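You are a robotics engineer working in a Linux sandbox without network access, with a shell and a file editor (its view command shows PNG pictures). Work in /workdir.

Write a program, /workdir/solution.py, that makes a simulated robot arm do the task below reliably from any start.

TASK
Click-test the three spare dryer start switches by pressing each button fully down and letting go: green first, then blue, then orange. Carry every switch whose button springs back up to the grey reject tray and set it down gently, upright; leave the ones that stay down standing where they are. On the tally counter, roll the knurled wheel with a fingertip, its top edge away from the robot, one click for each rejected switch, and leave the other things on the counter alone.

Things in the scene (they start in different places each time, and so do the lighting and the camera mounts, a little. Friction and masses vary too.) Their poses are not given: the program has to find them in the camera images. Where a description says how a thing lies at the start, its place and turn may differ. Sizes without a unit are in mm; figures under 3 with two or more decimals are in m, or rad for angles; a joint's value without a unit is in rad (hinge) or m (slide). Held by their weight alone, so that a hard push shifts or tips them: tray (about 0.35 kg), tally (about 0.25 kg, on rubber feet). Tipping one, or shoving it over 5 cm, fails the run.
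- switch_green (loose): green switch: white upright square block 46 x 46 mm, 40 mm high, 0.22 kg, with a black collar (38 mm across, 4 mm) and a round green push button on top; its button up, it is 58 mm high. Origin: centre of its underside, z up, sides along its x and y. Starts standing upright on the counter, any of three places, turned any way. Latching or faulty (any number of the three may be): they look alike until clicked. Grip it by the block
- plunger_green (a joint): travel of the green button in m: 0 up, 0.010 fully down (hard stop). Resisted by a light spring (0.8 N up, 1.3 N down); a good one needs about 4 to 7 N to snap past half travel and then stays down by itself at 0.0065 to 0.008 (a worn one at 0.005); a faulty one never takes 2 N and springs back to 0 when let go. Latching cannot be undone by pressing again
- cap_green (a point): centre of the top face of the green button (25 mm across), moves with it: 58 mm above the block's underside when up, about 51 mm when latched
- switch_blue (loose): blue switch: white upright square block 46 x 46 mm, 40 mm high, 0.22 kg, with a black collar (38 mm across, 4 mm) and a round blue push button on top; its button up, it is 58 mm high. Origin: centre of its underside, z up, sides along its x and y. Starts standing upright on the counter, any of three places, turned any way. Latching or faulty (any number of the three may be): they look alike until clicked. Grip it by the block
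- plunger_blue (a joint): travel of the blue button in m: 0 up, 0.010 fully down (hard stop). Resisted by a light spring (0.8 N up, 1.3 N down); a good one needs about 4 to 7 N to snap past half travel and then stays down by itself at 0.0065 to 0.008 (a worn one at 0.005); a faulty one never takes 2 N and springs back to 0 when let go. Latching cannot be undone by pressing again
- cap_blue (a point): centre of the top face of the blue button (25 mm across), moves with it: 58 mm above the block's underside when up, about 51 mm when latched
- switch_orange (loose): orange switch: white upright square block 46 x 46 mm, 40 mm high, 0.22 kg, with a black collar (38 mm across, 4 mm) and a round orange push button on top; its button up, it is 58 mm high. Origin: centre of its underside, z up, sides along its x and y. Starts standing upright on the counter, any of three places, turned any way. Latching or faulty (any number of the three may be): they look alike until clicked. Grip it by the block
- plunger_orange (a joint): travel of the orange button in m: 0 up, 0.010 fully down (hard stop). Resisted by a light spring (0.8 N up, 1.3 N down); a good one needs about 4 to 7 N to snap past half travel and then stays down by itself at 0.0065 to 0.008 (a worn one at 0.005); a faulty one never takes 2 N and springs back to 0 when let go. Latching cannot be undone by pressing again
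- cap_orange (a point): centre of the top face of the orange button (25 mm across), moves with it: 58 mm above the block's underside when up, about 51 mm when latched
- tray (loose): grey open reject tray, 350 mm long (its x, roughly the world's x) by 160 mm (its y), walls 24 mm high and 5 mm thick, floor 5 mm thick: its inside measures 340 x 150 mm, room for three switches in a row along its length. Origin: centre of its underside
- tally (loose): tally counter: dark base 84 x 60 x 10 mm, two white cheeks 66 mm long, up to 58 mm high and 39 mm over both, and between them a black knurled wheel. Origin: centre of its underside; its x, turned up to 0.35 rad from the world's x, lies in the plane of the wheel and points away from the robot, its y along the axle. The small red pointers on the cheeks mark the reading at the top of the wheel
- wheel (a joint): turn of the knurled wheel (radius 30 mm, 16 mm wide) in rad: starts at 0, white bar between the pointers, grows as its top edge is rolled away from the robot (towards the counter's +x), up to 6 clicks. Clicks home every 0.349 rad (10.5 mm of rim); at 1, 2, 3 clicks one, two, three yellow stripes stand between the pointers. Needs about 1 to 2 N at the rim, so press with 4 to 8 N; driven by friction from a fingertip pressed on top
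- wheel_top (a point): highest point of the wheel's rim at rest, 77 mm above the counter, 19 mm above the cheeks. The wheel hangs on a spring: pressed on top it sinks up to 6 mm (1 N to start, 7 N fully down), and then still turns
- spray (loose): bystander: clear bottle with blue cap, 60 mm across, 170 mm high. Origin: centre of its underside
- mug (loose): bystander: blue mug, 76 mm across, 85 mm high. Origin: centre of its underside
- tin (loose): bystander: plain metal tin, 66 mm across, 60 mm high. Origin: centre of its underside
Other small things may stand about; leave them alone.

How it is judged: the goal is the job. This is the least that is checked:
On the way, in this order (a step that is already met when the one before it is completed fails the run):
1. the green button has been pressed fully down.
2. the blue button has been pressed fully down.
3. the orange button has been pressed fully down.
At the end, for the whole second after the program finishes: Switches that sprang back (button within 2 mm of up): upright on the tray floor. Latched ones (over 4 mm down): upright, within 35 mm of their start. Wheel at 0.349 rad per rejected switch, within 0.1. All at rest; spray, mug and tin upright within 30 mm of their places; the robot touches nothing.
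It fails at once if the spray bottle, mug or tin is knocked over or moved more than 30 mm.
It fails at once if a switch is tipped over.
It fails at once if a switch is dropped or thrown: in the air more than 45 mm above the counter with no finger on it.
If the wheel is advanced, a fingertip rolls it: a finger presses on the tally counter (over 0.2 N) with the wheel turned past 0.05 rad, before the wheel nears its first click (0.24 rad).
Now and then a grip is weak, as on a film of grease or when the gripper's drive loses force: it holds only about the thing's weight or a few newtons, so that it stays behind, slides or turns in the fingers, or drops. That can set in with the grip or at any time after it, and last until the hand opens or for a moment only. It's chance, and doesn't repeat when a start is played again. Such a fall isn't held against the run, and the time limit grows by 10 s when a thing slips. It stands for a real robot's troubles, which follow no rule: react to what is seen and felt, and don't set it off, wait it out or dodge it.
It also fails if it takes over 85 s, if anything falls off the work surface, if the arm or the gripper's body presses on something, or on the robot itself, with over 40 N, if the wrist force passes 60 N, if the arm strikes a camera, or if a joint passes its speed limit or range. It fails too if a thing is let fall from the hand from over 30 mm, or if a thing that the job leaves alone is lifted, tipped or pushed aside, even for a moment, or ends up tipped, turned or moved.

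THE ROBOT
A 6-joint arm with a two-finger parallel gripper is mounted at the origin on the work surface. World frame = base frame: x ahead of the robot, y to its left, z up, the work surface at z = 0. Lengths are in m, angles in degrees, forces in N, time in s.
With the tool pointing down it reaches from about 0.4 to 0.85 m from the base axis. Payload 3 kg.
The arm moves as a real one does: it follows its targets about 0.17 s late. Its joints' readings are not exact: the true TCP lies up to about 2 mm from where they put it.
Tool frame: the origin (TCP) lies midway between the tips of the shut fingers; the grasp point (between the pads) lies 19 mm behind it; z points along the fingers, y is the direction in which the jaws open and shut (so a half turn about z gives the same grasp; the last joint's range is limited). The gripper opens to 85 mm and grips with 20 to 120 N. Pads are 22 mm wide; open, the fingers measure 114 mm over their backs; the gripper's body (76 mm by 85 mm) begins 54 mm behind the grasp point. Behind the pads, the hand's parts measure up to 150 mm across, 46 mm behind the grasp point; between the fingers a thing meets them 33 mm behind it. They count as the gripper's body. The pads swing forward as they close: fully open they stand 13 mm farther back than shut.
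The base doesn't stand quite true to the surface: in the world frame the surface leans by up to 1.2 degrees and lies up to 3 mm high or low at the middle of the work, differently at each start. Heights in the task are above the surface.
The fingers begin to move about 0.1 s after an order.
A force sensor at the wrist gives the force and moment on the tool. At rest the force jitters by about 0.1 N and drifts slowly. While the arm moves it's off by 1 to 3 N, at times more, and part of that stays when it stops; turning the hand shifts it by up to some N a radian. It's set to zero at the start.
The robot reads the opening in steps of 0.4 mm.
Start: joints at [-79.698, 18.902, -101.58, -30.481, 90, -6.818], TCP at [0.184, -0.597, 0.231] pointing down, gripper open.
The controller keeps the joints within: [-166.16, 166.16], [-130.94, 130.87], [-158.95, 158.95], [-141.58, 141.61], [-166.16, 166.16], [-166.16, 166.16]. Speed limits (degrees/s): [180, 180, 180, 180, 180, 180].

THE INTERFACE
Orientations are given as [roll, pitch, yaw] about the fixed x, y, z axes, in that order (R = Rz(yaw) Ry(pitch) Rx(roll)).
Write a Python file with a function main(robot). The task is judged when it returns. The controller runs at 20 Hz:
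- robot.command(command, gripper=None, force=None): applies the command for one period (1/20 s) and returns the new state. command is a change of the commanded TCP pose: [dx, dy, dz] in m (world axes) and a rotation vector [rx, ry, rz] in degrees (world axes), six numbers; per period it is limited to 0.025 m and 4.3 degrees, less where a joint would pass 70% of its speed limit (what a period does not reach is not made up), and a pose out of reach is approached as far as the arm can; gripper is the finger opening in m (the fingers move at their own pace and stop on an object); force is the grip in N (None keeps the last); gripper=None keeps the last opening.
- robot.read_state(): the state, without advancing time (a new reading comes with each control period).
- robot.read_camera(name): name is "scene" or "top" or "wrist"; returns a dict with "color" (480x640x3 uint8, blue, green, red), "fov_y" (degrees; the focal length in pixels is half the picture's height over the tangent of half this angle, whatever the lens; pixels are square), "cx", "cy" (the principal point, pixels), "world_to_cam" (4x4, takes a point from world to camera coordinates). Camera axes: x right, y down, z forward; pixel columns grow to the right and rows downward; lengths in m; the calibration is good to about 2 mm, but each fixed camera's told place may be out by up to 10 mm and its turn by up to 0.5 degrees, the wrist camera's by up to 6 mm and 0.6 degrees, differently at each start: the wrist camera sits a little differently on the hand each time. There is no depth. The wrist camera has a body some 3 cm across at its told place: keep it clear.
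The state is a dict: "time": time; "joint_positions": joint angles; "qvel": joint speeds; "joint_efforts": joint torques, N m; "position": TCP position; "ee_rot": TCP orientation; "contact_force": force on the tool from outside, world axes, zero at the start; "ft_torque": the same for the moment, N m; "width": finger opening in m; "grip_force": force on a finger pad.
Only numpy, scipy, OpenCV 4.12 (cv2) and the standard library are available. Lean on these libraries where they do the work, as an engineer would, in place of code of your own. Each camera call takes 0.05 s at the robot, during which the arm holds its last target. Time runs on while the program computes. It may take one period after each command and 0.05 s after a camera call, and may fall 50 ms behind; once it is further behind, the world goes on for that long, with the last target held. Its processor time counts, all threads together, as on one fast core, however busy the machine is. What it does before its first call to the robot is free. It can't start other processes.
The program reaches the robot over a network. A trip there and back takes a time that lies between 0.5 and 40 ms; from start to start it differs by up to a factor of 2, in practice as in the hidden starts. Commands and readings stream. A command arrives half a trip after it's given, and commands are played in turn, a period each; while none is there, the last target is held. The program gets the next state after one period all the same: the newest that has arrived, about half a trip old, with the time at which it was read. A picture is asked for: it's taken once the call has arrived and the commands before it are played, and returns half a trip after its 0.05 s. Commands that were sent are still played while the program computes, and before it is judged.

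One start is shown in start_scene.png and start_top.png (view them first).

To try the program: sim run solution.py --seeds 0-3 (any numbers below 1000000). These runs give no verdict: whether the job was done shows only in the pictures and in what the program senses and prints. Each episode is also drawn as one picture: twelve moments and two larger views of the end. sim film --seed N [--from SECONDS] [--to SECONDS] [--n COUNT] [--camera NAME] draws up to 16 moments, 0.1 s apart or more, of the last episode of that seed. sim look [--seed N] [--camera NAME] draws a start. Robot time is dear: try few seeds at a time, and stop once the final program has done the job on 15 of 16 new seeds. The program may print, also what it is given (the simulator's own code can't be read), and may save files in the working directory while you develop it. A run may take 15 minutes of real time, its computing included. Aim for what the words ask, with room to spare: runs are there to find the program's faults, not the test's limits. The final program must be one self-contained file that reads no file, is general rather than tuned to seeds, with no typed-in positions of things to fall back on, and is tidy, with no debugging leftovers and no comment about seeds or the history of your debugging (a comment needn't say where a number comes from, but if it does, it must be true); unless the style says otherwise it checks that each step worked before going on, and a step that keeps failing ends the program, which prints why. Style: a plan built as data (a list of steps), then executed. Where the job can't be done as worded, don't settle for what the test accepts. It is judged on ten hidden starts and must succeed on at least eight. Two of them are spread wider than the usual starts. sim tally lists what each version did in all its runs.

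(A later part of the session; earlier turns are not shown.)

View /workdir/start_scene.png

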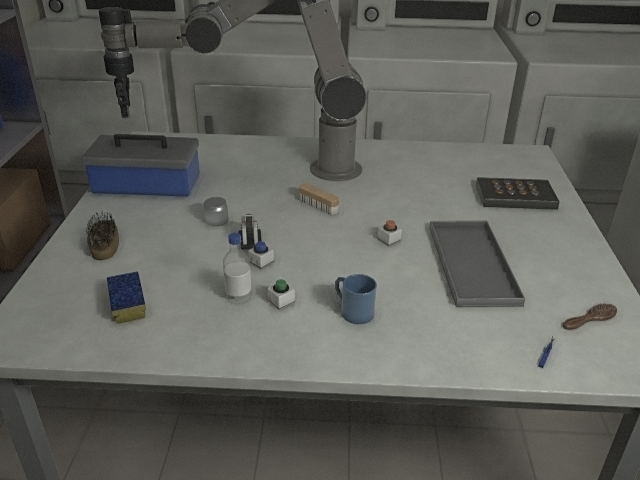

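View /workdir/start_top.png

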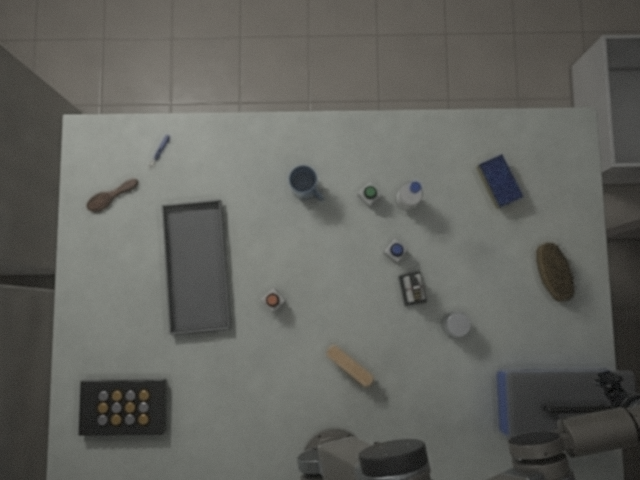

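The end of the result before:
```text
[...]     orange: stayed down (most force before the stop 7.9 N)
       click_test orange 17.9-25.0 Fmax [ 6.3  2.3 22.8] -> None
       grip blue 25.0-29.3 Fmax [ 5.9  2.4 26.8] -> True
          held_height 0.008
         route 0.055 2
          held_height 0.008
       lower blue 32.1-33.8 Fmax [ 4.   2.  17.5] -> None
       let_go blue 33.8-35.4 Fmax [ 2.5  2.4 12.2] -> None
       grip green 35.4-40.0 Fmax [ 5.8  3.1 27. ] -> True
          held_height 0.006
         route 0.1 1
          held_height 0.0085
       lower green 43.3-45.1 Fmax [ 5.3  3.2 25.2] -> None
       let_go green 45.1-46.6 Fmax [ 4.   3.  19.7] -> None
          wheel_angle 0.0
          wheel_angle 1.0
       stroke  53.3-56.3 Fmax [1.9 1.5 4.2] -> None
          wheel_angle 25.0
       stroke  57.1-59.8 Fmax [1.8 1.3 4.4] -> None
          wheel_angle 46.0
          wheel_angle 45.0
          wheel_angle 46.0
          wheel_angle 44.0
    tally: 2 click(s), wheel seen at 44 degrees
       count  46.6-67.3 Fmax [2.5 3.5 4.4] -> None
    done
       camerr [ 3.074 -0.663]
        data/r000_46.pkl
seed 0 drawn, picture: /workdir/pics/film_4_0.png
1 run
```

```bash
cd /workdir; cat > show.py <<'E'
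import pickle,numpy as np,cv2,sys,glob
np.set_printoptions(precision=1,suppress=True,linewidth=200)
F,L,*_=pickle.load(open(glob.glob('data/r%03d*'%int(sys.argv[1]))[0],'rb'))
I=[]
for tag,n,f,s in F:
    if n=='wrist':
        i=f['color'][60:440,170:550].copy(); cv2.putText(i,'%s %.1f'%(tag,s['time']),(5,20),0,.6,(0,255,255),2); I.append(i)
I+=[I[0]*0]*(-len(I)%5)
cv2.imwrite('m.png',np.vstack([np.hstack(I[k:k+5]) for k in range(0,len(I),5)]))
for a in sys.argv[2:]:
    t0,t1=map(float,a.split(':'))
    for t,s,tag in L:
        if t0<s['time']<t1: print('%.2f'%s['time'],tag,t[:3]*1e3,s['position']*1e3,s['contact_force'],'%.1f %.0f'%(s['width']*1e3,s['grip_force']))
E
python3 show.py 0 27:30.2 43.2:45.8 54.3:56.6 
```

View /workdir/m.png

```text
27.02 grip [546.2 -43.5  82.6] [550.6 -43.4 121.8] [-1.  -1.6 -0.3] 63.9 0
27.07 grip [546.2 -43.5  79.6] [550.4 -43.4 109.9] [ 0.7 -0.1 -0.8] 63.9 0
27.12 grip [546.2 -43.5  79.6] [550.2 -43.4 100.5] [ 0.5  0.6 -1.5] 63.9 0
27.17 grip [546.2 -43.5  79.6] [549.9 -43.4  93.7] [-1.2 -0.7 -0.7] 63.9 0
27.22 grip [546.2 -43.5  79.6] [549.7 -43.4  89.4] [-0.7 -0.3 -0.6] 63.9 0
27.27 grip [546.2 -43.5  79.6] [549.3 -43.4  86.6] [-0.2 -0.2 -0.4] 63.9 0
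27.32 grip [546.2 -43.5  79.6] [548.8 -43.4  84.7] [-0.2  0.2 -0.6] 63.9 0
27.37 grip [546.2 -43.5  79.6] [548.3 -43.4  83.4] [-0.7 -0.1 -0.4] 63.9 0
27.42 grip [546.2 -43.5  79.6] [547.8 -43.5  82.5] [-0.8 -0.1  0.1] 63.9 0
27.47 grip [546.2 -43.5  79.6] [547.5 -43.6  81.9] [-0.7  0.2  0.4] 63.9 0
27.52 grip [546.2 -43.5  79.6] [547.2 -43.6  81.4] [-0.4  0.2  0.3] 63.9 0
27.57 grip [546.2 -43.5  77.4] [547.  -43.7  81.1] [-0.7  0.   0.2] 63.9 0
27.62 grip [546.2 -43.5  73. ] [546.8 -43.7  80.6] [-0.6  0.1  0.7] 63.9 0
27.67 grip [546.2 -43.5  66.3] [546.8 -43.7  79.3] [-1.   0.   0.4] 63.9 0
27.72 grip [546.2 -43.5  61.8] [546.7 -43.8  76.7] [-0.8  0.3  0.4] 63.9 0
27.77 grip [546.2 -43.5  59.6] [546.6 -43.8  72.8] [-0.7  0.3  0.7] 63.9 0
27.82 grip [546.2 -43.5  59.6] [546.5 -43.8  68.7] [-0.3  0.2  0. ] 63.9 0
27.87 grip [546.2 -43.5  59.6] [546.3 -43.8  65.3] [-0.9 -0.8 -0.3] 63.9 0
27.92 grip [546.2 -43.5  59.6] [546.1 -43.8  63. ] [-0.2 -0.6 -0.5] 63.9 0
27.97 grip [546.2 -43.5  58.9] [546.1 -43.8  61.7] [-0.6 -0.4 -0.3] 63.9 0
28.02 grip [546.2 -43.5  57.3] [546.2 -43.8  60.9] [-0.5 -0.   0.1] 63.9 0
28.07 grip [546.2 -43.5  55. ] [546.2 -43.8  60.2] [-0.6 -0.2  0.5] 63.9 0
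28.12 grip [546.2 -43.5  52. ] [546.3 -43.8  59.1] [-0.7 -0.   0.4] 63.9 0
28.17 grip [546.2 -43.5  48.1] [546.3 -43.8  57.5] [-0.1  0.4  0.2] 63.9 0
28.22 grip [546.2 -43.5  43.5] [546.3 -43.8  55.3] [-1.1  0.4  0.3] 63.9 0
28.27 grip [546.2 -43.5  38.9] [546.4 -43.8  52.4] [-1.5 -0.  -0.1] 63.9 0
28.32 grip [546.2 -43.5  34.3] [546.3 -43.8  48.9] [-1.   0.3  0.4] 63.9 0
28.37 grip [546.2 -43.5  29.7] [546.3 -43.8  44.8] [-0.9  0.3  0.6] 63.9 0
28.42 grip [546.2 -43.5  25.1] [546.1 -43.8  40.4] [-1.6 -0.4  0.9] 63.9 0
28.47 grip [546.2 -43.5  21.3] [545.8 -43.7  35.9] [-1.2 -0.7 -0.3] 63.9 0
28.52 grip [546.2 -43.5  18.2] [545.4 -43.6  31.2] [-1.5 -1.2 -0.4] 63.9 0
28.57 grip [546.2 -43.5  15.9] [545.  -43.5  26.8] [-0.4 -0.6 -0.4] 63.9 0
28.62 grip [546.2 -43.5  14.4] [544.5 -43.4  22.8] [-0.5 -0.1 -0.6] 63.9 0
28.67 grip [546.2 -43.5  13.6] [544.  -43.3  19.5] [-0.3 -0.3  0.1] 63.9 0
28.72 grip [546.2 -43.5  13.6] [543.7 -43.2  16.8] [-0.4  0.4 -0.3] 63.9 0
28.77 grip [546.2 -43.5  13.6] [543.4 -43.2  15. ] [-0.9 -0.4 -0.2] 63.9 0
28.82 grip [546.2 -43.5  13.6] [543.3 -43.1  13.9] [-1.  -0.3 -0.7] 63.9 0
28.87 grip [546.2 -43.5  13.6] [543.9 -43.3  13.6] [-1.  -0.1 -0.1] 63.9 0
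28.92 grip [546.2 -43.5  13.6] [544.5 -43.4  13.7] [-0.6 -0.2  0. ] 63.9 0
28.97 grip [546.2 -43.5  13.6] [544.9 -43.5  13.7] [-0.4  0.1  0.4] 63.9 0
29.02 grip [546.2 -43.5  13.6] [545.2 -43.6  13.8] [-0.5 -0.   0.4] 63.9 0
29.07 grip [546.2 -43.5  13.6] [545.5 -43.6  13.9] [-0.5 -0.3  0.1] 59.3 0
29.12 grip [546.2 -43.5  13.6] [545.6 -43.6  13.9] [-0.4 -0.2  0. ] 52.2 0
29.17 grip [546.2 -43.5  13.6] [546.  -43.6  14.3] [-6.4 -1.  26.5] 45.2 58
29.22 grip [546.2 -43.5  13.6] [546.3 -43.6  14.4] [-0.7 -0.1 -1.3] 45.2 63
29.27 grip [546.2 -43.5  13.6] [546.3 -43.7  14.4] [-0.5 -0.2 -1.7] 45.2 63
29.32 grip [546.2 -43.5  13.6] [546.3 -43.7  14.4] [-0.5 -0.2 -1.7] 45.2 63
29.43 carry [546.2 -43.5  15.8] [546.3 -43.6  14.4] [-0.5 -0.1 -1.7] 45.2 63
29.48 carry [546.2 -43.5  20.2] [546.3 -43.7  14.4] [-0.5 -0.2 -1.7] 45.2 63
29.52 carry [546.2 -43.5  26.8] [546.3 -43.7  14.4] [-0.8  0.3 -4.5] 45.2 63
29.57 carry [546.2 -43.5  35.6] [546.2 -43.7  16. ] [-1.1  0.  -4.5] 45.2 63
29.62 carry [546.2 -43.5  46.6] [546.5 -43.7  20. ] [-1.6  0.9 -5.6] 45.2 63
29.68 carry [546.2 -43.5  55.4] [547.2 -43.9  26.6] [-1.2  0.1 -4.5] 45.2 63
29.73 carry [546.2 -43.5  62. ] [548.  -44.   34.7] [-1.2  0.2 -3.9] 45.2 63
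29.77 carry [546.2 -43.5  66.4] [548.4 -44.1  43. ] [-1.1  1.2 -1.8] 45.2 63
29.82 carry [546.2 -43.5  68.6] [548.6 -44.2  50.6] [-0.2  1.4 -2.1] 45.2 63
29.88 carry [546.2 -41.5  68.7] [548.5 -44.1  56.8] [-0.2  0.2 -2.8] 45.2 63
29.93 carry [546.2 -37.6  68.7] [548.4 -44.1  61.3] [ 0.1  0.5 -3.1] 45.2 63
29.98 carry [546.2 -31.7  68.8] [548.2 -44.1  64.5] [-0.2  0.7 -3. ] 45.2 63
30.02 carry [546.3 -23.8  68.8] [548.2 -43.7  66.7] [-1.2 -3.1 -2.6] 45.2 63
30.07 carry [546.3 -13.9  68.9] [548.6 -40.7  68.3] [-0.5 -1.6 -2.6] 45.2 63
30.12 carry [546.4  -2.1  69.1] [548.6 -35.   69.2] [-1.3 -1.5 -1.4] 45.2 63
30.18 carry [546.5   9.7  69.2] [548.2 -27.1  69.4] [-0.2 -1.8 -1.4] 45.2 63
43.21 carry [392.6 314.3 118.2] [393.  311.8 119.7] [-0.7  0.  -2.7] 45.2 62
43.26 carry [392.6 314.3 118.2] [392.8 312.6 119.5] [-0.7 -0.1 -2.7] 45.2 62
43.38 lower [392.6 314.3 116.4] [392.6 313.5 119.1] [-0.7 -0.1 -2.8] 45.2 62
43.42 lower [392.6 314.3 112.7] [392.5 313.6 118.6] [-0.5 -0.3 -2.1] 45.2 62
43.48 lower [392.6 314.3 107.1] [392.  313.4 116.9] [-0.2 -0.3 -1.5] 45.2 62
43.52 lower [392.6 314.3  99.8] [391.8 313.4 114.3] [-1.2 -0.6 -3. ] 45.2 62
43.58 lower [392.6 314.3  90.5] [393.3 314.4 112.1] [-0.3 -0.2 -2.5] 45.2 62
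43.62 lower [392.6 314.3  79.5] [395.  315.4 108.3] [ 0.5  0.2 -0.5] 45.2 62
43.67 lower [392.6 314.3  68.4] [395.6 315.8 101.8] [ 0.4 -0.8 -1.1] 45.2 62
43.73 lower [392.6 314.3  57.3] [395.7 315.9  93.3] [-0.7  0.4 -2.4] 45.2 62
43.77 lower [392.6 314.3  48.1] [395.9 315.9  83.8] [-0.4 -0.2 -0.8] 45.2 62
43.83 lower [392.6 314.3  40.7] [395.9 316.   73.8] [-0.2 -0.  -2.3] 45.2 62
43.88 lower [392.6 314.3  35.2] [395.9 315.9  64. ] [ 0.3 -1.2 -2.7] 45.2 62
43.92 lower [392.6 314.3  31.5] [395.8 315.9  55.2] [-0.5 -0.8 -3.1] 45.2 62
43.98 lower [392.6 314.3  29.7] [395.6 315.8  47.7] [ 0.  -0.5 -2.5] 45.2 62
44.02 lower [392.6 314.3  29.7] [395.5 315.7  41.8] [-0.4 -0.4 -3.3] 45.2 62
44.08 lower [392.6 314.3  29.7] [395.3 315.6  37.5] [-0.7 -0.3 -3.6] 45.2 62
44.12 lower [392.6 314.3  29.7] [395.2 315.5  34.9] [-0.5  0.3 -3. ] 45.2 62
44.17 lower [392.6 314.3  29.7] [394.6 315.2  33.1] [-0.5  0.3 -2.7] 45.2 62
44.23 lower [392.6 314.3  29.7] [394.2 314.9  32. ] [-0.3 -0.2 -2.8] 45.2 62
44.27 lower [392.6 314.3  29.7] [393.8 314.7  31.4] [-0.5 -0.1 -3.1] 45.2 62
44.33 lower [392.6 314.3  29.7] [393.6 314.6  31. ] [-0.9 -0.2 -2.9] 45.2 62
44.38 lower [392.6 314.3  29.7] [393.4 314.5  30.8] [-0.9 -0.2 -3.1] 45.2 62
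44.42 lower [392.6 314.3  29. ] [393.2 314.4  30.7] [-0.9  0.  -2.8] 45.2 62
44.48 lower [392.6 314.3  28.3] [393.1 314.3  30.5] [-0.8  0.  -2.7] 45.2 62
44.52 lower [392.6 314.3  27.6] [393.  314.3  30.1] [-0.4 -0.  -2.8] 45.2 62
44.58 lower [392.6 314.3  26.9] [392.9 314.2  29.6] [-0.7 -0.1 -2.8] 45.2 62
44.62 lower [392.6 314.3  26.2] [392.9 314.2  29. ] [-0.5 -0.7 -2.5] 45.2 62
44.67 lower [392.6 314.3  25.5] [392.8 314.1  28.4] [-0.5 -0.4 -2.7] 45.2 62
44.73 lower [392.6 314.3  24.8] [392.7 314.1  27.7] [-0.6 -0.3 -3.2] 45.2 62
44.77 lower [392.6 314.3  24.1] [392.6 314.   26.9] [-1.  -0.2 -3.1] 45.2 62
44.83 lower [392.6 314.3  23.4] [392.6 314.   26.2] [-0.9  0.1 -3.1] 45.2 62
44.88 lower [392.6 314.3  22.7] [392.5 314.   25.5] [-0.7 -0.3 -2.9] 45.2 62
44.92 lower [392.6 314.3  22. ] [392.4 313.9  24.7] [-0.6  0.1 -2.9] 45.2 62
44.98 lower [392.6 314.3  21.3] [392.3 313.9  24. ] [-0.3 -0.3 -2.9] 45.2 62
45.02 lower [392.6 314.3  20.6] [392.5 314.   23.6] [-3.7 -1.9 11.4] 45.2 63
45.08 lower [392.5 314.   23.6] [392.8 314.1  23.5] [-6.  -3.4 22.2] 45.2 65
45.12 let_go [392.5 314.   23.6] [393.  314.2  23.5] [-4.6 -3.1 16.3] 45.2 64
45.17 let_go [392.5 314.   23.6] [393.  314.2  23.5] [-4.7 -3.2 16.6] 45.2 64
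45.23 let_go [392.5 314.   23.6] [392.9 314.2  23.5] [ 0.  -0.4  1.6] 49.8 0
45.27 let_go [392.5 314.   23.6] [392.9 314.2  23.4] [-1.2 -0.5 -0.6] 55.4 0
45.33 let_go [392.5 314.   23.6] [392.9 314.2  23.5] [-0.6 -0.3  0.2] 56.1 0
45.38 let_go [392.5 314.   23.6] [392.9 314.2  23.5] [-0.8 -0.4 -0.3] 56.1 0
45.42 let_go [392.5 314.   23.6] [392.6 314.   23.1] [-0.7 -0.4 -0. ] 56.1 0
45.48 let_go [392.5 314.   23.6] [392.3 313.8  22.7] [-1.1 -0.5 -0.3] 56.1 0
45.52 let_go [392.5 314.   26.6] [392.1 313.7  22.5] [-0.7 -0.4 -0.6] 56.1 0
45.58 let_go [392.5 314.   32.7] [392.1 313.8  23.1] [-0.6 -0.7 -0.5] 56.1 0
45.62 let_go [392.5 314.   41.7] [392.4 313.9  25. ] [-0.5 -0.5 -0.8] 56.1 0
45.67 let_go [392.5 314.   53.8] [392.3 313.8  28.6] [-0.8 -0.5 -1.4] 56.1 0
45.73 let_go [392.5 314.   68.9] [392.3 313.8  34.5] [-1.3  0.  -1.3] 56.1 0
45.77 let_go [392.5 314.   87.1] [392.4 313.9  42.9] [-0.9 -0.2 -0.8] 56.1 0
54.31 stroke [ 573.9 -347.1   80.8] [ 570.6 -348.7   85.5] [-0.2 -0.2  0.9] 0.0 0
54.36 stroke [ 574.7 -347.2   80.1] [ 571.6 -348.3   84.4] [-0.6  0.1 -0.3] 0.0 0
54.41 stroke [ 575.6 -347.2   79.4] [ 572.6 -348.    83.4] [-0.4  0.1  0.4] 0.0 0
54.46 stroke [ 576.4 -347.3   78.7] [ 573.5 -347.9   82.5] [-0.8  0.1 -0.5] 0.0 0
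54.51 stroke [ 577.2 -347.3   78. ] [ 574.5 -347.8   81.7] [-0.8  0.1  0. ] 0.0 0
54.56 stroke [ 578.  -347.3   77.2] [ 575.3 -347.7   80.8] [-0.6 -0.2 -0.3] 0.0 0
54.61 stroke [ 578.8 -347.4   76.5] [ 576.2 -347.7   79.9] [-0.5 -0.3  0.2] 0.0 0
54.66 stroke [ 579.7 -347.4   75.8] [ 577.  -347.6   79.1] [-1.2  0.  -0.3] 0.0 0
54.71 stroke [ 580.5 -347.5   75.1] [ 577.8 -347.6   78.3] [-1.1  0.1 -0.1] 0.0 0
54.76 stroke [ 581.3 -347.5   74.4] [ 578.6 -347.7   77.5] [-0.9  0.1  0.1] 0.0 0
54.81 stroke [ 582.1 -347.5   73.6] [ 579.5 -347.7   76.7] [-0.7 -0.4  0.1] 0.0 0
54.86 stroke [ 582.9 -347.6   72.8] [ 580.2 -347.7   76. ] [-1.1 -0.4 -0. ] 0.0 0
54.91 stroke [ 583.6 -347.6   72.1] [ 581.  -347.7   75.2] [-0.9 -0.5  0.9] 0.0 1
54.96 stroke [ 584.4 -347.6   71.3] [ 581.8 -347.8   74.5] [-1.4  0.   1.9] 0.0 1
55.01 stroke [ 585.2 -347.7   70.7] [ 582.6 -347.8   73.7] [-2.3 -0.3  2.6] 0.0 1
55.06 stroke [ 586.3 -347.7   70.7] [ 583.4 -347.9   73. ] [-1.4 -0.3  2.9] 0.0 2
55.11 stroke [ 587.4 -347.8   70.7] [ 584.2 -347.9   72.4] [-1.2 -0.4  3.9] 0.0 2
55.16 stroke [ 588.5 -347.8   70.7] [ 585.3 -348.    72.1] [-2.6  0.2  3.9] 0.0 2
55.21 stroke [ 589.3 -347.9   71.4] [ 586.5 -348.2   72.1] [-0.7  1.2  4. ] 0.0 2
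55.26 stroke [ 590.1 -347.9   72.2] [ 587.6 -348.1   72. ] [-0.6 -0.3  4.1] 0.0 2
55.31 stroke [ 590.8 -348.    73. ] [ 588.4 -348.1   72.1] [-0.8 -1.1  4. ] 0.0 2
55.36 stroke [ 591.6 -348.    73.7] [ 589.2 -348.1   72.4] [-0.6 -1.2  3.6] 0.0 2
55.41 stroke [ 592.4 -348.    74.5] [ 589.9 -348.2   72.9] [-0.8 -1.   3.5] 0.0 2
55.46 stroke [ 593.1 -348.1   75.3] [ 590.6 -348.2   73.4] [-0.9 -0.9  2.9] 0.0 1
55.51 stroke [ 593.9 -348.1   76. ] [ 591.3 -348.2   73.9] [-0.8 -1.6  2.6] 0.0 1
55.56 stroke [ 594.7 -348.1   76.8] [ 592.  -348.2   74.4] [-1.  -1.8  1.2] 0.0 1
55.61 stroke [ 595.5 -348.2   77.6] [ 592.6 -348.2   74.9] [-1.4 -1.5  1.1] 0.0 1
55.66 stroke [ 596.2 -348.2   78.4] [ 593.3 -348.1   75.3] [-1.5 -0.7  0.9] -0.0 0
55.71 stroke [ 597.  -348.2   79.1] [ 594.  -348.1   75.8] [-1.1 -0.6  0.1] -0.0 0
55.76 stroke [ 597.8 -348.3   79.9] [ 594.8 -348.    76.3] [-0.6 -0.1  0.1] 0.0 0
55.81 stroke [ 598.5 -348.3   80.7] [ 595.5 -348.    76.9] [-0.8 -0.  -0.3] 0.0 0
55.86 stroke [ 599.3 -348.4   81.5] [ 596.3 -348.    77.5] [-1.2  0.   0.1] 0.0 0
55.91 stroke [ 600.1 -348.4   82.2] [ 597. -348.   78.] [-0.6 -0.1 -0.1] 0.0 0
55.96 stroke [ 600.5 -348.4   83.2] [ 597.7 -348.1   78.6] [-1.2 -0.3 -0.1] 0.0 0
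56.01 stroke [ 601.  -348.4   84.2] [ 598.4 -348.1   79.1] [-0.6 -0.4  0.1] 0.0 0
56.06 stroke [ 601.5 -348.5   85.2] [ 599.  -348.1   79.5] [-0.6 -0.3  0.3] 0.0 0
56.11 stroke [ 602.  -348.5   86.2] [ 599.4 -348.    80. ] [-0.7 -0.3 -0.6] 0.0 0
56.16 stroke [ 602.  -348.5   86.2] [ 600.  -348.1   81.3] [-1.  -0.4 -0.3] 0.0 0
56.21 stroke [ 602.  -348.5   86.2] [ 600.7 -348.3   82.8] [-0.9 -0.4 -0.3] 0.0 0
56.26 stroke [ 602.  -348.5   86.2] [ 601.2 -348.4   84. ] [-0.5 -0.4 -0.1] 0.0 0
56.31 roll [ 600.6 -348.4   86.1] [ 601.5 -348.5   84.8] [-0.4 -0.1 -0.6] 0.0 0
56.36 roll [ 597.8 -348.3   86. ] [ 601.6 -348.6   85.4] [-0.3 -0.2 -0.3] 0.0 0
56.41 roll [ 593.6 -348.1   85.9] [ 601.8 -348.8   86.6] [-0.5 -0.3 -0.3] 0.0 0
56.46 roll [ 587.9 -347.8   85.8] [ 601.8 -348.7   88.2] [ 0.1 -1.2  1.3] 0.0 0
56.51 roll [ 580.9 -347.5   85.6] [ 599.4 -346.9   87.7] [ 0.1 -0.9  0. ] 0.0 0
56.56 roll [ 575.3 -347.2   85.4] [ 595.9 -345.1   87.2] [ 0.7 -0.4 -0.3] 0.0 0
```

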